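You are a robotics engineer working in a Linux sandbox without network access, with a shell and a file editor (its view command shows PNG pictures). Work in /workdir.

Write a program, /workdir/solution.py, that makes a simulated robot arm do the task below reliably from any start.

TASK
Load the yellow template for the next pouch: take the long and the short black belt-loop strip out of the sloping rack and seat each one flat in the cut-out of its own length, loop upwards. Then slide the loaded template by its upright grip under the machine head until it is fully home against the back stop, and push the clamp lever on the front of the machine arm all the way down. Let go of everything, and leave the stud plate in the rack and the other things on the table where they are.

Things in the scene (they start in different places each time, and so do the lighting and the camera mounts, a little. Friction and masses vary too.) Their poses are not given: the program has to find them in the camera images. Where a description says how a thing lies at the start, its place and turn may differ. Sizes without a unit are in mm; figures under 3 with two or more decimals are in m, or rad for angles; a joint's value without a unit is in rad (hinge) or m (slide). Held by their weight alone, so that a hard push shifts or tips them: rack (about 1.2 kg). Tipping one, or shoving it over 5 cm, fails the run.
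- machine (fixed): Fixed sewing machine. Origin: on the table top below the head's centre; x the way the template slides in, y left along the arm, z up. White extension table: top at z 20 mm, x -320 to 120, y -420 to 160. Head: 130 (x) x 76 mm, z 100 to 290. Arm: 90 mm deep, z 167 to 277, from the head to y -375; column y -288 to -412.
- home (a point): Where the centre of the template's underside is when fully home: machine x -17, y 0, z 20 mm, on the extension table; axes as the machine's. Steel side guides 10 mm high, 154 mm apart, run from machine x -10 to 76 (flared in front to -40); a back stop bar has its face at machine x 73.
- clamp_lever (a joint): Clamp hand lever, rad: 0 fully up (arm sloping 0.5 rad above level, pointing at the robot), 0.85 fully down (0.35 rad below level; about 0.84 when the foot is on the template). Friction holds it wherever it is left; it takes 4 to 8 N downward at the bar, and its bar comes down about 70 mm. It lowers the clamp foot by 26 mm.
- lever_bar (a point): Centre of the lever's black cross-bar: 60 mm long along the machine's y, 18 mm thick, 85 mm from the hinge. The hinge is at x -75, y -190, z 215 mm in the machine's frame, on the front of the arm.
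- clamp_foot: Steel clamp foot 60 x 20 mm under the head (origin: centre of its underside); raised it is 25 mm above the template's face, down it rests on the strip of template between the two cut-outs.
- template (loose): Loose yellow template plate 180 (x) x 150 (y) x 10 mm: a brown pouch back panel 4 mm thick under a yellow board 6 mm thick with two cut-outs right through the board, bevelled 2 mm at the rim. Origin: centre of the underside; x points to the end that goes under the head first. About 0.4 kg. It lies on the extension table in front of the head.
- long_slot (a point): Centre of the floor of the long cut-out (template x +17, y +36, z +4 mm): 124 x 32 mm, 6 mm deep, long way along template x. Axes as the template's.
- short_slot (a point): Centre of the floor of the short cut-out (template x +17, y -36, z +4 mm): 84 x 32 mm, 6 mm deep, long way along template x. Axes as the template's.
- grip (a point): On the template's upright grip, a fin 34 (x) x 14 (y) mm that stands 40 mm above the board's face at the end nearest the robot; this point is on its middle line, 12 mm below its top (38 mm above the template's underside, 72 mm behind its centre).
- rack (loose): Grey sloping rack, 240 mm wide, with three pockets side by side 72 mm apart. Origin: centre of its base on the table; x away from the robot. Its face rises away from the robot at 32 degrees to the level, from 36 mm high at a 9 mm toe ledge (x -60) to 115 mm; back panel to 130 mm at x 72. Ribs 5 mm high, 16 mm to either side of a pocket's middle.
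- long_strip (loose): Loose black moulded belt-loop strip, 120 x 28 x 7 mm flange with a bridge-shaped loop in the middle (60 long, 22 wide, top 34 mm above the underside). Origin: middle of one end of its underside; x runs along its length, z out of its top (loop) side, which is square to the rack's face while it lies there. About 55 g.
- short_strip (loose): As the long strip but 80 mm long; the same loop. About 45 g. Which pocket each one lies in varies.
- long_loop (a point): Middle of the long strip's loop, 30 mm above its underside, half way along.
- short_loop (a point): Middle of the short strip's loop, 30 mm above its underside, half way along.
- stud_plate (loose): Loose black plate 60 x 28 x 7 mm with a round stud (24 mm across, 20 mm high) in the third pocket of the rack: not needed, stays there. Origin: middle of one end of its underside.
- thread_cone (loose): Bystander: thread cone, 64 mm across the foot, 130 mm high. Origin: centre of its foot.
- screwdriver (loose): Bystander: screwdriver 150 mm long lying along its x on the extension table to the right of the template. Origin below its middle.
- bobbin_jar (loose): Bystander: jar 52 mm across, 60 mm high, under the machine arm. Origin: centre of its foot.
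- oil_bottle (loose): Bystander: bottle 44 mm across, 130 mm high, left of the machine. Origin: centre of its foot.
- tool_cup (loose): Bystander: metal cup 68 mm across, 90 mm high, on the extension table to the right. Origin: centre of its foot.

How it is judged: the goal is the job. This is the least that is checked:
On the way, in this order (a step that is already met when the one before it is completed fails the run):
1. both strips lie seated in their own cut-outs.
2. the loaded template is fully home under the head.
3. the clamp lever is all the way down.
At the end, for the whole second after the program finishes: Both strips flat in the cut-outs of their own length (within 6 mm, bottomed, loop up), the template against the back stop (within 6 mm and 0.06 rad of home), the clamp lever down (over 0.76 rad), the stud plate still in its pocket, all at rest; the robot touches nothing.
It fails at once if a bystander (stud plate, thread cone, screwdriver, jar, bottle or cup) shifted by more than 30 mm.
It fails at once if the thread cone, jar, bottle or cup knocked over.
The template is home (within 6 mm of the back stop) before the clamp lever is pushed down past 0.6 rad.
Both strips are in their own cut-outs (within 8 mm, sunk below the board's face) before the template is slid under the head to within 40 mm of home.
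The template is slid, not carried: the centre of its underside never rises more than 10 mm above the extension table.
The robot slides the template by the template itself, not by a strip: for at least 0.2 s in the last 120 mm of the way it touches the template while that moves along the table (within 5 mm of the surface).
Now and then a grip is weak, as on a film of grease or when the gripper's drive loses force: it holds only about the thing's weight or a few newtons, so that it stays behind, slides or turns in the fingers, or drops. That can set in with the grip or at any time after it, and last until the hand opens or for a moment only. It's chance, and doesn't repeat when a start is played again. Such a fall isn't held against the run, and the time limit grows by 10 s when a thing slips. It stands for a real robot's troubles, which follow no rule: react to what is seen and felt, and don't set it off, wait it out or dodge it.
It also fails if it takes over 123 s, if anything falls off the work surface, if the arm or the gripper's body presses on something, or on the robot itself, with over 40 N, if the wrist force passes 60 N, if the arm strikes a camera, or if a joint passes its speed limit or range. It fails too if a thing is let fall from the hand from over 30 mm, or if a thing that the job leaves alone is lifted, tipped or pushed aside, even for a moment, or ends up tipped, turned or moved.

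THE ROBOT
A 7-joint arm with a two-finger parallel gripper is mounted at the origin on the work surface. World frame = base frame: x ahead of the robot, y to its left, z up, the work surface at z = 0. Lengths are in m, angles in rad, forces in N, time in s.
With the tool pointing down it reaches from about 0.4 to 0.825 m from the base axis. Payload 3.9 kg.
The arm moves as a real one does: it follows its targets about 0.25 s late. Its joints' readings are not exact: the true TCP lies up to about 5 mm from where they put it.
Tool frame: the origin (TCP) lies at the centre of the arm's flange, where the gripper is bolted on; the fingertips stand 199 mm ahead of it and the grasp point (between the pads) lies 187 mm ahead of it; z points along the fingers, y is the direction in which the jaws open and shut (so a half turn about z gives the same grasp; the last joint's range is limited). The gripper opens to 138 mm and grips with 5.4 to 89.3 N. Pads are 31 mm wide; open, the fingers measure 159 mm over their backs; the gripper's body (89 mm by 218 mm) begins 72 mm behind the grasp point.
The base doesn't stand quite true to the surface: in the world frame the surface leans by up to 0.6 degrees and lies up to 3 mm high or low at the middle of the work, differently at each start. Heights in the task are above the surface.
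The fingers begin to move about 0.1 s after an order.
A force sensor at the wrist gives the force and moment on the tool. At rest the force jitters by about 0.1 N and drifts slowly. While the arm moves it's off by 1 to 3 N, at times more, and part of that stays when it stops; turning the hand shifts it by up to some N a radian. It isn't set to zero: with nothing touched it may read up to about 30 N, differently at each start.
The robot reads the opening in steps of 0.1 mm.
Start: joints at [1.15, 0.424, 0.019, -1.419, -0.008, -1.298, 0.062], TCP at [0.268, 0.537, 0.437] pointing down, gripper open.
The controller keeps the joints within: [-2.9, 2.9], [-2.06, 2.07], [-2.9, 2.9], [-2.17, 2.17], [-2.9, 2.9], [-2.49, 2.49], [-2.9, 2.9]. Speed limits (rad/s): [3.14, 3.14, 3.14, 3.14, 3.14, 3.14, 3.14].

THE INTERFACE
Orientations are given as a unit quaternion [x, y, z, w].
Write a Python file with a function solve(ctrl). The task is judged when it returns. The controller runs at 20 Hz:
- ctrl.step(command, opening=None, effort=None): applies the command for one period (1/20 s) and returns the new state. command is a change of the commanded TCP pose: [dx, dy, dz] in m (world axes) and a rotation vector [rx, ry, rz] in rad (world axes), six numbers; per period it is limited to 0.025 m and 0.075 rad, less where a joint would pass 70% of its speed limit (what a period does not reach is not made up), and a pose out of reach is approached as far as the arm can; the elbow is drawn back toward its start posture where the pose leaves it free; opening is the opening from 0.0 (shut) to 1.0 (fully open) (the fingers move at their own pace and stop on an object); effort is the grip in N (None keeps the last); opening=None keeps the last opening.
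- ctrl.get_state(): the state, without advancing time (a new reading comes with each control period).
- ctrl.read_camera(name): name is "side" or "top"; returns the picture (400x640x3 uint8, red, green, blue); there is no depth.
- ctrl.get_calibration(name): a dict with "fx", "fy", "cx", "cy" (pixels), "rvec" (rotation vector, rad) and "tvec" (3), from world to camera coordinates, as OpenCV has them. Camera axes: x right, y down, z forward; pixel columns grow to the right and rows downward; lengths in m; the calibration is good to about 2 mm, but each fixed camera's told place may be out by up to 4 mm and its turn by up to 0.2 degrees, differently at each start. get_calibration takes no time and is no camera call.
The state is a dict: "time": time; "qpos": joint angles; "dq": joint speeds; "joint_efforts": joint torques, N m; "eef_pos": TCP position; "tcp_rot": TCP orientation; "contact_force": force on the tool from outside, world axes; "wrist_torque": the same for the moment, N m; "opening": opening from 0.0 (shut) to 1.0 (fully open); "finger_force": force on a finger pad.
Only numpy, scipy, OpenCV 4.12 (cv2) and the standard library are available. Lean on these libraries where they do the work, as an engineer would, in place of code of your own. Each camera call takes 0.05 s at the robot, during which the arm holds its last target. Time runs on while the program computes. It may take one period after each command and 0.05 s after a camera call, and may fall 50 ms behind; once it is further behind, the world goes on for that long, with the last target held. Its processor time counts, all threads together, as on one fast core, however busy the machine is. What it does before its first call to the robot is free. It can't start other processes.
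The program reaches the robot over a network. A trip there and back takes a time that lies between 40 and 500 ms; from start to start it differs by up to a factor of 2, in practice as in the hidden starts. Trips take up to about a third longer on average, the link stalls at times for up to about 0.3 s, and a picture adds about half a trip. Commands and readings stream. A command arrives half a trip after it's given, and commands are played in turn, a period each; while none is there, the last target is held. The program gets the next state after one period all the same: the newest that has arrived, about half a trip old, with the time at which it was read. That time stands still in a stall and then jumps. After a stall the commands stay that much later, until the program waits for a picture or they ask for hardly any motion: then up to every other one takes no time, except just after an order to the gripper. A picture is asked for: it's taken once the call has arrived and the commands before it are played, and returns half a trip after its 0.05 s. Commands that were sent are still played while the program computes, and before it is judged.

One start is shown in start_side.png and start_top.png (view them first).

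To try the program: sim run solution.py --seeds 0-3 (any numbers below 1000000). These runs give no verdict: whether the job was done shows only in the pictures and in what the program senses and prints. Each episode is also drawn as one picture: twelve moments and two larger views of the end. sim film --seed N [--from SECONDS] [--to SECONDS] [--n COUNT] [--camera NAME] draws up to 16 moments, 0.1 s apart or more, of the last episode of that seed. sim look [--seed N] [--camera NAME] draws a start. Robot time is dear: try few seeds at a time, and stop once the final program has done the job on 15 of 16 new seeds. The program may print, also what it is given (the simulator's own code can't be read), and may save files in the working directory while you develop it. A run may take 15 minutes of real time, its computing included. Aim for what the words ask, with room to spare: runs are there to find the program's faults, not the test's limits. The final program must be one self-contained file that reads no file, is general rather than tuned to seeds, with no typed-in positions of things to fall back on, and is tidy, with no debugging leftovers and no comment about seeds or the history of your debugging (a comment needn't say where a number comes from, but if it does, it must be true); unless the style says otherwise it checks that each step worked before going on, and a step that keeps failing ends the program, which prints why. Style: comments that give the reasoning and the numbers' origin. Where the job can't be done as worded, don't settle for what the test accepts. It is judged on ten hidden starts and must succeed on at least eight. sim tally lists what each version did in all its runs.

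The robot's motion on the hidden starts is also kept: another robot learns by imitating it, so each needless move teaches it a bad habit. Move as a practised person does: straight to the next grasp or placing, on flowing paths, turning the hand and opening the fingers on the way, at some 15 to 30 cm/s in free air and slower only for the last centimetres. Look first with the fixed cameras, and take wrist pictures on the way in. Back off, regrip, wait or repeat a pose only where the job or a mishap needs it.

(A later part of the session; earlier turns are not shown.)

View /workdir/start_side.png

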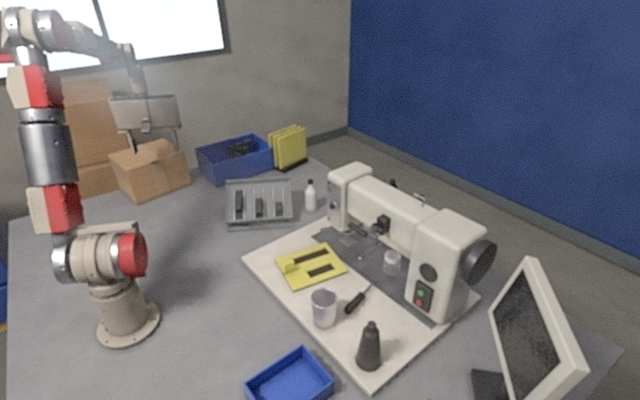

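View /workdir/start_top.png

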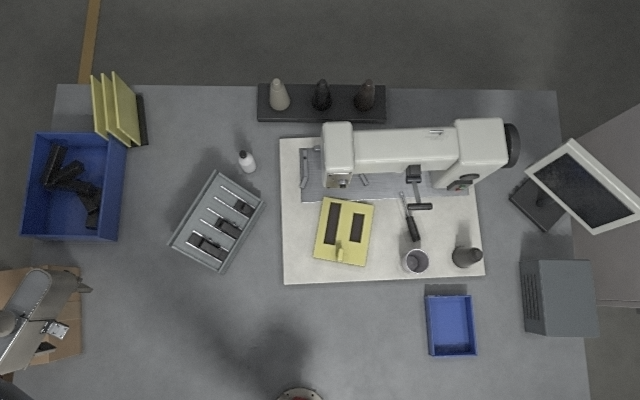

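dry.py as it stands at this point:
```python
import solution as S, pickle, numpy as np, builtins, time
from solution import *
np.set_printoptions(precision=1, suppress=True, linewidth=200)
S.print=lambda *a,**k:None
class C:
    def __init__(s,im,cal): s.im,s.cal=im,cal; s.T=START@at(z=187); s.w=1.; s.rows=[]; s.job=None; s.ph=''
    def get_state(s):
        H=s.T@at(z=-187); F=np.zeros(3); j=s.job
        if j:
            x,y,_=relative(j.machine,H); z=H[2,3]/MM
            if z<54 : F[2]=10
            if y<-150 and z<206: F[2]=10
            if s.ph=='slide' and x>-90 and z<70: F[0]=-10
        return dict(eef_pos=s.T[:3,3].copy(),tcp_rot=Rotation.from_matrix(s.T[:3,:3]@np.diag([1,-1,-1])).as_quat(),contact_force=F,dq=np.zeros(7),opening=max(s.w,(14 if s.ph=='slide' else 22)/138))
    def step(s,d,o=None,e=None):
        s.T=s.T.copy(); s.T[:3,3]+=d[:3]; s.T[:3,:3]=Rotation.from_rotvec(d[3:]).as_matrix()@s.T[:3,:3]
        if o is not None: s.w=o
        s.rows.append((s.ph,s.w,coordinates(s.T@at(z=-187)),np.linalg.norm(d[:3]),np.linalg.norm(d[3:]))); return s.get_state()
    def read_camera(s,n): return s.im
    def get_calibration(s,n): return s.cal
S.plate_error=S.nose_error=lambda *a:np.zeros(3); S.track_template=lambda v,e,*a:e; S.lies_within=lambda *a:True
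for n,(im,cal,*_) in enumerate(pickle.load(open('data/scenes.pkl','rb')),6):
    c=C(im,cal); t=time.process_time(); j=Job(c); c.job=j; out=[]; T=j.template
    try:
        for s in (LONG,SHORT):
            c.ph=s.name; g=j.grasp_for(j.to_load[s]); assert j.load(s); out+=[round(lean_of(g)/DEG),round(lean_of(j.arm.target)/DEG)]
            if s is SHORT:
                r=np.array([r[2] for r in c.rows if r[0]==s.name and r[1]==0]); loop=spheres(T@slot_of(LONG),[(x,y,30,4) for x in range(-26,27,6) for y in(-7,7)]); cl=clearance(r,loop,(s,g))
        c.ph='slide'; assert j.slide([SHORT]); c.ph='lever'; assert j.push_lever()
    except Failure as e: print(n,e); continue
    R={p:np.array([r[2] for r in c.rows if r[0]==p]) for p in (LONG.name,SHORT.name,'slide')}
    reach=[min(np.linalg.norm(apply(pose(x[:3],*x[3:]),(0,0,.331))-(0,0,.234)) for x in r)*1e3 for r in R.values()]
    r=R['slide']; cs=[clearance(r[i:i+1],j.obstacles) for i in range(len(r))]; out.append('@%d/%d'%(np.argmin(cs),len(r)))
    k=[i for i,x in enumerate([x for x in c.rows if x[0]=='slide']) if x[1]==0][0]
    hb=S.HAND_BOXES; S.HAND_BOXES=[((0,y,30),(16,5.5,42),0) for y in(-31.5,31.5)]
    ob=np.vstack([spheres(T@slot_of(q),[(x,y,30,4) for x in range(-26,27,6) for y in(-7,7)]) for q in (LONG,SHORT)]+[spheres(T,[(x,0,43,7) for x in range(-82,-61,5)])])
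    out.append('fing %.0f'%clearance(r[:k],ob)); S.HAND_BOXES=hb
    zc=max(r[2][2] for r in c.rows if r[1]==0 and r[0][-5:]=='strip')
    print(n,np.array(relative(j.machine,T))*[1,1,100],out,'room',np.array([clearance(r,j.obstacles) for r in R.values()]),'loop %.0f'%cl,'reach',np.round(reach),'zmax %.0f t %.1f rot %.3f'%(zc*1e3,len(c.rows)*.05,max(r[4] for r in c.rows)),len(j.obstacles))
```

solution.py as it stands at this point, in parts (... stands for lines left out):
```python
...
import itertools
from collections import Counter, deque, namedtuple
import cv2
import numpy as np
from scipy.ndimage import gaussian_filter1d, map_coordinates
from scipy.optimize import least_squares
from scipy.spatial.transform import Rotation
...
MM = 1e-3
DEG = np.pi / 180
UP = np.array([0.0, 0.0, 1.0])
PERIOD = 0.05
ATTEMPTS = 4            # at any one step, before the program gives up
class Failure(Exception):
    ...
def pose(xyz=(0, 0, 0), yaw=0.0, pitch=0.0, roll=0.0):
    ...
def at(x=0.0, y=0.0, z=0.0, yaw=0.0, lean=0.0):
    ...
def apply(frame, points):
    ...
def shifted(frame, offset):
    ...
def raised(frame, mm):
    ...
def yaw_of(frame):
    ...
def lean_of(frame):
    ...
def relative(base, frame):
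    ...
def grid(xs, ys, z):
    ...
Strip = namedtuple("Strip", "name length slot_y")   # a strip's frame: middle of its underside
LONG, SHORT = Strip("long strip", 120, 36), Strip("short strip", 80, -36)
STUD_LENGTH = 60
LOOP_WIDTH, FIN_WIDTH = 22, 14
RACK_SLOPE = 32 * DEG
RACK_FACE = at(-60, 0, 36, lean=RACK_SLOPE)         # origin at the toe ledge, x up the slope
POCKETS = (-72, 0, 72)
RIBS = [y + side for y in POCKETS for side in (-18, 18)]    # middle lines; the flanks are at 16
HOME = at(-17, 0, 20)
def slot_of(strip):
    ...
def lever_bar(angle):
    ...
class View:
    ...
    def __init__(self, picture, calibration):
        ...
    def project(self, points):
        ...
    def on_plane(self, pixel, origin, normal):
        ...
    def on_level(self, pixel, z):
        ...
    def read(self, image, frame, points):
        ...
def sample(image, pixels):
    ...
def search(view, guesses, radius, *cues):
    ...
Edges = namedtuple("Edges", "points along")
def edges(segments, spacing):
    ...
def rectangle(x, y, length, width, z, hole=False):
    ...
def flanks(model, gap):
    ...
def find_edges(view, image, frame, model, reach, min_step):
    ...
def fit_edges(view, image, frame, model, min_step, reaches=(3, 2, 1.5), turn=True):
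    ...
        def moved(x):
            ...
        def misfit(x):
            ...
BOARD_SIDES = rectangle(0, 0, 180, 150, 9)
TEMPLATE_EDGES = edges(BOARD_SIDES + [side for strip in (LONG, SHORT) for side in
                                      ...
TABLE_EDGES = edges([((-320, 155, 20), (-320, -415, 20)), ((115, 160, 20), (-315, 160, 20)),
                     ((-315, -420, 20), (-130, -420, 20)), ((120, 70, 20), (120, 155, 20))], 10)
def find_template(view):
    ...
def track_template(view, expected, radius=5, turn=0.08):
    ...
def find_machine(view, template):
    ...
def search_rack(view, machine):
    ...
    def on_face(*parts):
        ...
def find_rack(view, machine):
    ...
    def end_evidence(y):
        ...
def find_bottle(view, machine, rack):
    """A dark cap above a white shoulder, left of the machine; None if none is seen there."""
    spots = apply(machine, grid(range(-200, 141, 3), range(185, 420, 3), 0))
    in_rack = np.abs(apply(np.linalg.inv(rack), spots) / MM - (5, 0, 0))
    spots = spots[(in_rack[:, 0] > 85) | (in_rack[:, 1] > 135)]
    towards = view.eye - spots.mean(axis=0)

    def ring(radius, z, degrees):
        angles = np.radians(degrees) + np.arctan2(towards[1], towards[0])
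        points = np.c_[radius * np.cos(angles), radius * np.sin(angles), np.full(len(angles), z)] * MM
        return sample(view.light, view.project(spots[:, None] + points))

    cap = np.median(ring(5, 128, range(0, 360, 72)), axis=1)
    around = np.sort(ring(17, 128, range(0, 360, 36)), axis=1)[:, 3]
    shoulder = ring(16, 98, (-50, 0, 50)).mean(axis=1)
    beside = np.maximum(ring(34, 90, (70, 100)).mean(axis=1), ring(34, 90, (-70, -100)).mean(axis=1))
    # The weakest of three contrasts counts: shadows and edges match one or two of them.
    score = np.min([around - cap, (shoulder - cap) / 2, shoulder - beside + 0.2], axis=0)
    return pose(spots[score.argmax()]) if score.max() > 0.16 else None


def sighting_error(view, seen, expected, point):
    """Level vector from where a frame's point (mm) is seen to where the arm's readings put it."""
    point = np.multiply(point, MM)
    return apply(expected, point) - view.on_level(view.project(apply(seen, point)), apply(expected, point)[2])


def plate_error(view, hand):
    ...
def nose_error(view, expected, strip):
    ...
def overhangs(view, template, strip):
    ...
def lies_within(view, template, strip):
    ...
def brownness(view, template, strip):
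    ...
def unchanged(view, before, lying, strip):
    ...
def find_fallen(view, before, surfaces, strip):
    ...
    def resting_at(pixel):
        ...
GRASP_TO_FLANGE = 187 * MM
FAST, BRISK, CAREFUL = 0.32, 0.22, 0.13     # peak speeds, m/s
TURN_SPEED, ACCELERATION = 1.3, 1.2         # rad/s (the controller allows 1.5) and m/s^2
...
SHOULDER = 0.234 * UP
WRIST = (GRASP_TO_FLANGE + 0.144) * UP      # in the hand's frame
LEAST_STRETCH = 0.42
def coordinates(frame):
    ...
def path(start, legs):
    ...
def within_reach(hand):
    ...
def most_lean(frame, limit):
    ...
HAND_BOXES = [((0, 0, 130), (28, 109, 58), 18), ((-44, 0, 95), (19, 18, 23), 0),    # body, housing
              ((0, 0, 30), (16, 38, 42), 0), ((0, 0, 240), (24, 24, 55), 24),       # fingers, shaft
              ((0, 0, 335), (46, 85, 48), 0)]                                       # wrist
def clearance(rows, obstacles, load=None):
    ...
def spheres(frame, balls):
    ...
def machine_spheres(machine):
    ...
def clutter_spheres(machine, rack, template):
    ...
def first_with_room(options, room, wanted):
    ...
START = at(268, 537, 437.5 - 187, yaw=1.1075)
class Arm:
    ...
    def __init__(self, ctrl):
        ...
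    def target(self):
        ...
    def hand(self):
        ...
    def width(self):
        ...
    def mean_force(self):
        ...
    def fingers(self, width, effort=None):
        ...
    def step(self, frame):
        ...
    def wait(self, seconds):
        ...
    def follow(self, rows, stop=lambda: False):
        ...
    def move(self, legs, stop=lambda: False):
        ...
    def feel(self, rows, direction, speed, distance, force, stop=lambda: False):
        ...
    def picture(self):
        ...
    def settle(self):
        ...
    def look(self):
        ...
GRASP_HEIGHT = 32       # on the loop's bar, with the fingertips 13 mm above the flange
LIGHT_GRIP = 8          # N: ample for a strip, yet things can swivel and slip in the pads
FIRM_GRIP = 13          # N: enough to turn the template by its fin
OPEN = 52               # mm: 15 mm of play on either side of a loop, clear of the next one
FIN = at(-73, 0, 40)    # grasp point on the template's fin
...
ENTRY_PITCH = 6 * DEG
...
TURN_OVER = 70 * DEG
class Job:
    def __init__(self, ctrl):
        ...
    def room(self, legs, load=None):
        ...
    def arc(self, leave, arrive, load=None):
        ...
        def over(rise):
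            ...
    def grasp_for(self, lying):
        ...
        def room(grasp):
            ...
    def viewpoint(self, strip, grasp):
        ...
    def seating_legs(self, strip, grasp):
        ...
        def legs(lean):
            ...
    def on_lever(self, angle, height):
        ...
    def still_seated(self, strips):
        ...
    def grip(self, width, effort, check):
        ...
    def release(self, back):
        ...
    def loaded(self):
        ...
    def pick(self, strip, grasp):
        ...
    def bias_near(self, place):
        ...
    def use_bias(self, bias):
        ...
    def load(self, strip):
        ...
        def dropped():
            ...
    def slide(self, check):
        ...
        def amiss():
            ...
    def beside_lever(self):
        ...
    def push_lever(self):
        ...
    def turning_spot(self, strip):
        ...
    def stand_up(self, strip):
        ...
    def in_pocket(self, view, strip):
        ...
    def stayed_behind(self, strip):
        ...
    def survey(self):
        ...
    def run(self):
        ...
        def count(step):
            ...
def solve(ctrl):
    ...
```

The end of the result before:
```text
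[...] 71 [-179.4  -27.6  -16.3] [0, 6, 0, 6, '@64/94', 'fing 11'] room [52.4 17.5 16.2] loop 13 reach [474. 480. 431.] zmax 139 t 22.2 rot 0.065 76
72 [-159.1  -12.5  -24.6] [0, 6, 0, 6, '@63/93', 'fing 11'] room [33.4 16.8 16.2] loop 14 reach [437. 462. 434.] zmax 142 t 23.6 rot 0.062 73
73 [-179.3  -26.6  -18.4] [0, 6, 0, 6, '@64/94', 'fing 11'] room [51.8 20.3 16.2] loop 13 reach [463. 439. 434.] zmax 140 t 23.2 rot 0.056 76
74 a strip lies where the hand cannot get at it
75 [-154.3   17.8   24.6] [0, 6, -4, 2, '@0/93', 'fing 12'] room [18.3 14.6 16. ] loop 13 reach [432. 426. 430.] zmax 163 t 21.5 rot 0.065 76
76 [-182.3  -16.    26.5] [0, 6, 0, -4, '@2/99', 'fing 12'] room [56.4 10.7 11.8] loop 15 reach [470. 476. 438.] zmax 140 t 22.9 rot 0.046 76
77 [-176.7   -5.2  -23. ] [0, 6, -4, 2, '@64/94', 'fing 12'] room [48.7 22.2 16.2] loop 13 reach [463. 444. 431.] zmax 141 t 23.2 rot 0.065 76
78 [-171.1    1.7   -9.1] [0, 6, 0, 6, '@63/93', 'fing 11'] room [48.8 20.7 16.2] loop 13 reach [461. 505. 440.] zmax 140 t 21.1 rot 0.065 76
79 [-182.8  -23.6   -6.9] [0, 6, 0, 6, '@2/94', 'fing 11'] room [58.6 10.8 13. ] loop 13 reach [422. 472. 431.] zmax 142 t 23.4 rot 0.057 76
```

```bash
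cd /workdir && cat > s74.py <<'E'
exec(open('dry.py').read().split("for n,(im")[0])
import cv2
im,cal,*_=pickle.load(open('data/scenes.pkl','rb'))[74-6]
j=Job(C(im,cal))
for s in (LONG,SHORT):
    L=j.pockets[s]; print(s, L[:3,3]*1e3, yaw_of(L))
    for le in range(-40,21,4):
        g=at(z=32,lean=le*DEG); P=[raised(L@g,l) for l in (0,25,50)]
        print(le, all(map(within_reach,P)), round(clearance(np.array([coordinates(p) for p in P]), j.obstacles),1))
print(j.obstacles[-3:]*1e3)
v=j.first_view; o=cv2.resize(im[:,:,::-1],None,fx=2,fy=2)
for q in j.obstacles[-3:]: cv2.circle(o,tuple((v.project(q[:3])*2).astype(int).tolist()),4,(0,0,255))
cv2.imwrite('t.png',o)
E
python3 s74.py 2>&1 | grep -v WARN
```

View /workdir/t.png

```text
Strip(name='long strip', length=120, slot_y=36) [498.4 359.4  67.8] 1.1654292771659471
-40 True 55.1
-36 True 51.2
-32 True 47.3
-28 True 43.3
-24 True 39.4
-20 True 35.5
-16 True 31.6
-12 True 27.8
-8 True 24.1
-4 True 20.6
0 True 17.2
4 True 14.0
8 True 11.2
12 True 8.7
16 False 6.6
20 False 5.1
Strip(name='short strip', length=80, slot_y=-36) [624.1 287.   57.2] 1.1654292771659471
-40 True -0.9
-36 True -0.6
-32 True -0.6
-28 True -0.7
-24 True -1.1
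-20 True -1.6
-16 True -2.3
-12 True -4.8
-8 True -8.1
-4 True -11.5
0 True -14.0
4 True -14.0
8 True -14.0
12 True -14.0
16 True -14.1
20 True -16.3
[[582.2 243.7 119.   14. ]
 [582.2 243.7  85.   24. ]
 [582.2 243.7  55.   24. ]]
```

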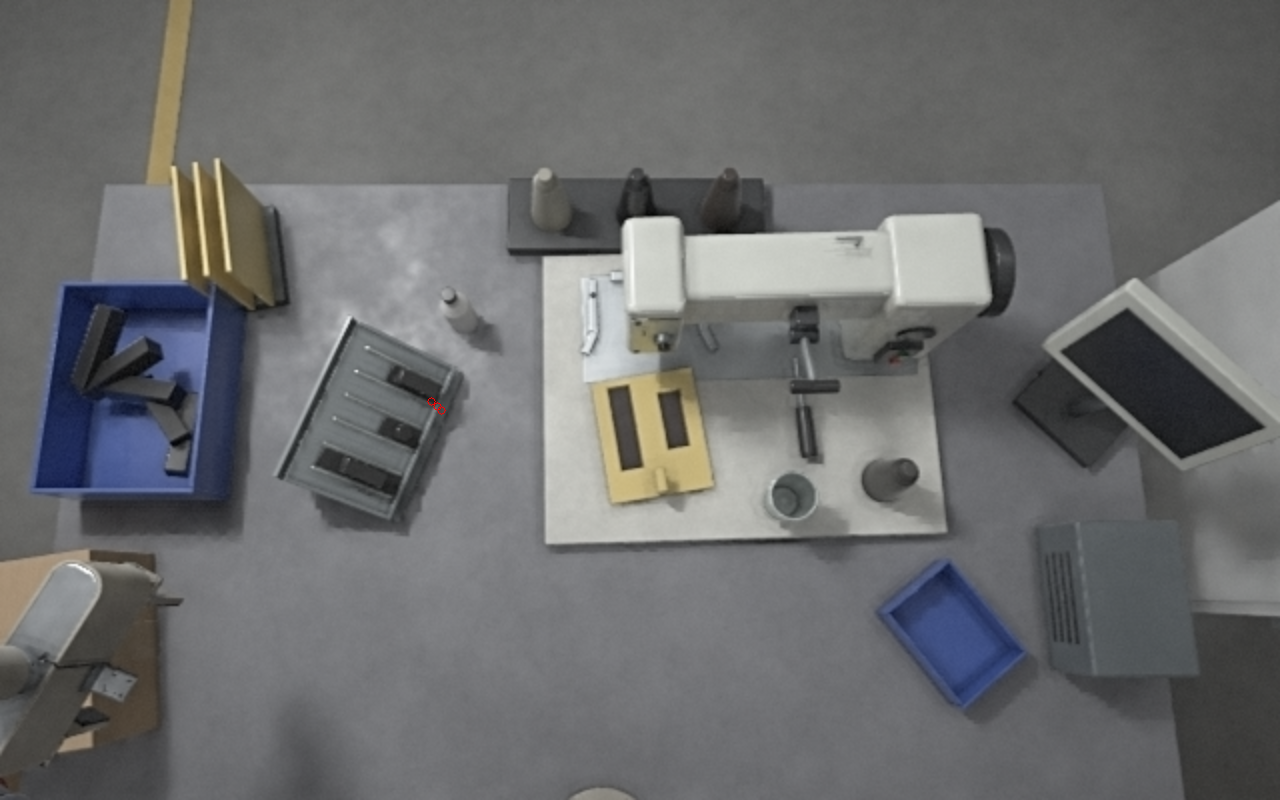

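```bash
cd /workdir && cat > bo.py <<'E'
import solution as S, pickle, numpy as np, cv2
from solution import *
np.set_printoptions(precision=0, suppress=True, linewidth=200)
tiles=[]
for n,(im,cal,*_) in enumerate(pickle.load(open('data/scenes.pkl','rb')),6):
    v=View(im,cal); T=find_template(v); M=find_machine(v,T); K,_=find_rack(v,M); b=find_bottle(v,M,K)
    o=cv2.resize(im[:,:,::-1],None,fx=1.3,fy=1.3)
    if b is not None:
        print(n,np.array(relative(M,b)[:2]),np.array(relative(K,b)[:2]),b[:2,3]*1e3)
        cv2.circle(o,tuple((v.project(apply(b,(0,0,.128)))*1.3).astype(int).tolist()),9,(0,0,255))
    else: print(n,None)
    c=(v.project(apply(M,(-.03,.29,.06)))*1.3).astype(int)
    t=o[c[1]-100:c[1]+100,c[0]-75:c[0]+75].copy(); cv2.putText(t,str(n),(2,12),0,.45,(0,255,255)); tiles.append(t)
tiles+= [tiles[0]*0]*(-len(tiles)%13)
cv2.imwrite('t.png',np.vstack([np.hstack(tiles[i:i+13]) for i in range(0,len(tiles),13)]))
E
python3 bo.py 2>&1 | grep -v WARN | paste - - 
```

View /workdir/t.png

```text
6 [127. 185.] [   6. -279.] [801.  88.]	7 [-14. 257.] [ -57. -181.] [722. 201.]
8 [-11. 224.] [ -71. -186.] [734. 137.]	9 [-29. 224.] [-108. -256.] [672. 195.]
10 [-44. 278.] [  -0. -274.] [736. 193.]	11 [-20. 236.] [-151. -216.] [683. 129.]
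12 [-41. 272.] [ -92. -166.] [669. 180.]	13 [-119.  221.] [-158. -147.] [631. 183.]
14 [ -8. 290.] [ 119. -245.] [732. 214.]	15 [-35. 206.] [-114. -187.] [728. 141.]
16 [ 34. 230.] [-105. -193.] [729. 164.]	17 [-35. 242.] [-162. -192.] [709. 126.]
18 [-11. 281.] [ -69. -296.] [762. 206.]	19 [-86. 233.] [-133. -260.] [641. 216.]
20 [ 52. 290.] [  19. -193.] [723. 191.]	21 None
22 None	23 [-65. 218.] [ -87. -194.] [702. 158.]
24 [-11. 266.] [  26. -230.] [688. 154.]	25 [-107.  218.] [-133.  -51.] [633. 176.]
26 [ 73. 287.] [ -41. -168.] [740. 185.]	27 [-41. 278.] [  96. -226.] [724. 176.]
28 [-38. 266.] [  35. -208.] [722. 202.]	29 None
30 [-62. 227.] [-136.  -81.] [630. 168.]	31 [100. 311.] [ 105. -196.] [796. 237.]
32 [ 52. 221.] [ -21. -195.] [763. 223.]	33 [  1. 296.] [  91. -216.] [743. 190.]
34 [  4. 260.] [-140. -247.] [673. 171.]	35 [ 37. 254.] [  38. -223.] [733. 173.]
36 [ 37. 269.] [  20. -253.] [713. 265.]	37 [-71. 233.] [-153. -142.] [633. 157.]
38 [ 34. 287.] [  91. -216.] [734. 166.]	39 [-77. 287.] [-156. -194.] [641. 190.]
40 [-20. 254.] [   8. -174.] [721. 179.]	41 [-98. 191.] [-160. -157.] [637. 141.]
42 [-17. 236.] [  36. -278.] [693. 189.]	43 [-44. 290.] [ -89. -196.] [674. 181.]
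44 [ 43. 257.] [ -97. -167.] [683. 155.]	45 [ 22. 212.] [ -92. -175.] [745. 123.]
46 [-38. 245.] [ -26. -176.] [714. 138.]	47 None
48 [ 64. 260.] [  73. -263.] [760. 144.]	49 [121. 245.] [ -52. -176.] [782. 104.]
50 [-47. 212.] [ -70. -189.] [668. 174.]	51 [-98. 302.] [-124. -259.] [635. 224.]
52 [-47. 224.] [-108. -265.] [667. 183.]	53 [ 31. 218.] [ -31. -170.] [708. 183.]
54 [-38. 308.] [  31. -200.] [669. 194.]	55 [-17. 230.] [  17. -184.] [746. 185.]
56 [-23. 329.] [ -63. -171.] [703. 227.]	57 [-29. 224.] [-174. -217.] [711. 129.]
58 [ 16. 281.] [  32. -256.] [714. 160.]	59 None
60 [  4. 233.] [ -53. -215.] [729. 125.]	61 [ 73. 413.] [ 143. -249.] [732. 477.]
62 [-35. 242.] [ -95. -234.] [704. 202.]	63 [ 10. 233.] [-189. -286.] [689. 190.]
64 [-17. 218.] [-108. -284.] [718. 145.]	65 [-14. 230.] [-112. -308.] [688. 156.]
66 [-41. 236.] [  -5. -263.] [705. 152.]	67 [ -2. 272.] [  96. -180.] [697. 190.]
68 None	69 [  1. 221.] [ -79. -180.] [732. 143.]
70 [-44. 221.] [ -26. -214.] [682. 170.]	71 [ 61. 230.] [   2. -198.] [780. 228.]
72 None	73 [-50. 260.] [ -35. -168.] [688. 140.]
74 [-125.  305.] [-82. -51.] [582. 244.]	75 [-83. 251.] [ -62. -150.] [581. 161.]
76 [-26. 227.] [-142. -234.] [709. 206.]	77 [-80. 275.] [  15. -179.] [670. 193.]
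78 [ 43. 254.] [  26. -213.] [773. 201.]	79 [-77. 275.] [-190. -288.] [686. 162.]
```

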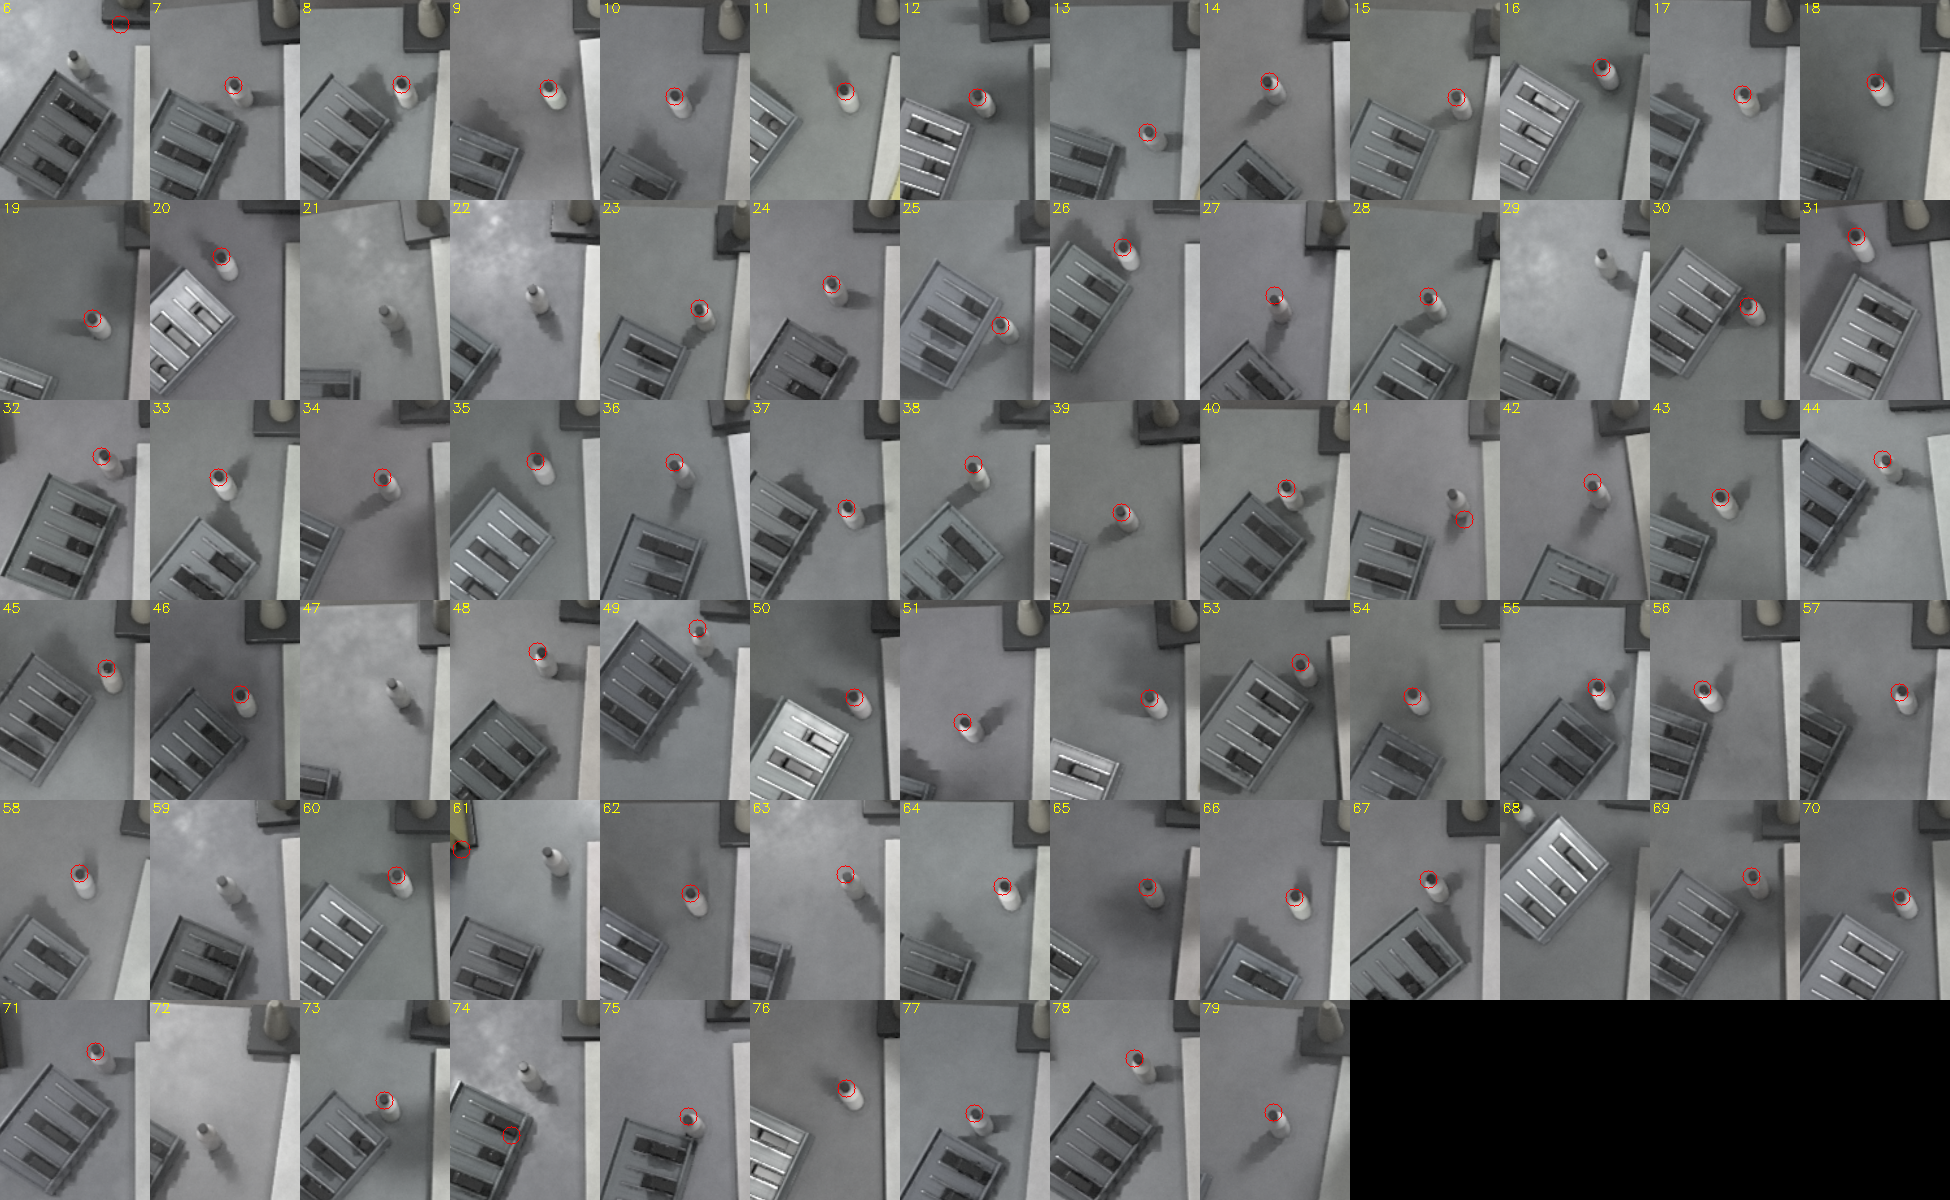

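```bash
cd /workdir && python3 - <<'E'
s=open('solution.py').read()
a=s.index("    cap = np.median(ring(5"); b=s.index("def sighting_error")
s=s[:a]+'''    cap = np.median(ring(5, 128, range(0, 360, 72)), axis=1)
    around = ring(19, 128, range(60, 301, 30)).min(axis=1)
    shoulder = ring(14, 102, (-60, 0, 60)).min(axis=1)
    table = np.hstack([ring(34, 110, range(90, 271, 30)), ring(36, 80, (-90, 90))])
    # The weakest contrast counts, and the table around must be plain: shadows and edges match only a part.
    score = np.minimum(around, shoulder) - cap - 0.5 * table.std(axis=1)
    print("bottle %.2f"%score.max(), "%.2f"%score[np.linalg.norm(spots-spots[score.argmax()],axis=1)>.03].max(), end=" ")
    return pose(spots[score.argmax()]) if score.max() > 0.05 else None


'''+s[b:]
s=s.replace("(in_rack[:, 0] > 85) | (in_rack[:, 1] > 135)","(in_rack[:, 0] > 110) | (in_rack[:, 1] > 150)")
open('solution.py','w').write(s)
E
python3 bo.py 2>&1 | grep -v WARN | cut -c1-45| paste - - - 
```

View /workdir/t.png

```text
bottle 0.59 0.00 6 [ 52. 284.] [  51. -164.] 	bottle 0.69 0.10 7 [-14. 254.] [ -60. -183.] 	bottle 0.72 -0.00 8 [-11. 224.] [ -71. -186.]
bottle 0.44 0.00 9 [-23. 224.] [-106. -261.] 	bottle 0.51 0.02 10 [-44. 278.] [  -0. -274.]	bottle 0.40 0.01 11 [-17. 242.] [-145. -215.]
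bottle 0.29 0.00 12 [-38. 275.] [ -88. -168.]	bottle 0.42 0.01 13 [-116.  218.] [-160. -151	bottle 0.56 0.04 14 [ -8. 293.] [ 121. -243.]
bottle 0.39 0.01 15 [-35. 206.] [-114. -187.]	bottle 0.33 0.05 16 [ 34. 230.] [-105. -193.]	bottle 0.55 0.01 17 [-29. 239.] [-162. -199.]
bottle 0.24 0.01 18 [-11. 287.] [ -64. -295.]	bottle 0.25 0.01 19 [-83. 230.] [-135. -264.]	bottle 0.25 0.00 20 [ 49. 293.] [  19. -189.]
bottle 0.32 0.04 21 [-80. 257.] [-161. -225.]	bottle 0.45 0.09 22 [-29. 263.] [ -95. -257.]	bottle 0.50 0.01 23 [-71. 221.] [ -86. -188.]
bottle 0.55 0.01 24 [-11. 266.] [  26. -230.]	bottle 0.35 0.05 25 [-107.  218.] [-133.  -51	bottle 0.26 0.02 26 [ 73. 290.] [ -39. -167.]
bottle 0.51 0.08 27 [-56. 278.] [  86. -215.]	bottle 0.53 0.01 28 [-47. 266.] [  32. -200.]	bottle 0.54 0.04 29 [ 64. 233.] [ -42. -375.]
bottle 0.06 0.01 30 [-89. 275.] [-110.  -33.]	bottle 0.35 0.02 31 [109. 317.] [ 115. -201.]	bottle 0.53 0.00 32 [ 55. 212.] [ -28. -201.]
bottle 0.56 0.10 33 [  7. 302.] [  99. -218.]	bottle 0.35 0.02 34 [  4. 263.] [-137. -246.]	bottle 0.25 0.00 35 [ 46. 254.] [  44. -229.]
bottle 0.44 0.01 36 [ 25. 269.] [  15. -242.]	bottle 0.68 0.01 37 [-68. 230.] [-154. -146.]	bottle 0.53 0.01 38 [ 31. 293.] [  94. -210.]
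bottle 0.38 0.05 39 [-77. 287.] [-156. -194.]	bottle 0.60 0.01 40 [-20. 254.] [   8. -174.]	bottle 0.36 0.04 41 [-44. 215.] [-120. -201.]
bottle 0.37 0.01 42 [-29. 236.] [  29. -268.]	bottle 0.58 0.01 43 [-38. 293.] [ -84. -200.]	bottle 0.59 0.13 44 [ 37. 248.] [-108. -168.]
bottle 0.50 -0.01 45 [ 28. 212.] [ -89. -180.	bottle 0.42 0.01 46 [-41. 245.] [ -28. -173.]	bottle 0.71 0.12 47 [-14. 239.] [-196. -307.]
bottle 0.69 0.12 48 [ 58. 251.] [  62. -263.]	bottle 0.51 0.02 49 [109. 239.] [ -63. -168.]	bottle 0.17 0.01 50 [-41. 215.] [ -65. -192.]
bottle 0.61 0.01 51 [-92. 302.] [-123. -264.]	bottle 0.25 0.02 52 [-47. 224.] [-108. -265.]	bottle 0.36 0.02 53 [ 31. 218.] [ -31. -170.]
bottle 0.35 0.05 54 [-32. 308.] [  34. -206.]	bottle 0.38 0.01 55 [ -8. 224.] [  17. -195.]	bottle 0.51 0.06 56 [-17. 326.] [ -63. -177.]
bottle 0.58 0.01 57 [-26. 218.] [-179. -222.]	bottle 0.29 0.01 58 [ 19. 281.] [  33. -258.]	bottle 0.33 0.03 59 [ -8. 278.] [  11. -218.]
bottle 0.14 0.01 60 [ 13. 230.] [ -50. -224.]	bottle 0.52 0.15 61 [ 55. 221.] [ -40. -308.]	bottle 0.42 0.01 62 [-35. 245.] [ -92. -232.]
bottle 0.38 0.06 63 [ -2. 227.] [-197. -275.]	bottle 0.74 0.01 64 [-17. 215.] [-111. -284.]	bottle 0.22 0.09 65 [-11. 230.] [-111. -311.]
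bottle 0.25 0.01 66 [-41. 236.] [  -5. -263.]	bottle 0.73 0.00 67 [  4. 269.] [  98. -186.]	bottle 0.00 0.00 68 None
bottle 0.47 0.03 69 [ -2. 218.] [ -83. -179.]	bottle 0.19 0.01 70 [-38. 221.] [ -23. -219.]	bottle 0.42 -0.00 71 [ 64. 230.] [   4. -201.
bottle 0.37 0.09 72 [-119.  314.] [-135. -151	bottle 0.38 0.00 73 [-50. 260.] [ -35. -168.]	bottle 0.61 0.07 74 [ 22. 281.] [ -48. -195.]
bottle 0.16 0.01 75 [-83. 251.] [ -62. -150.]	bottle 0.28 0.01 76 [-26. 233.] [-137. -231.]	bottle 0.49 0.05 77 [-83. 272.] [  11. -177.]
bottle 0.65 0.07 78 [ 40. 245.] [  17. -216.]	bottle 0.48 0.01 79 [-89. 278.] [-190. -275.]
```

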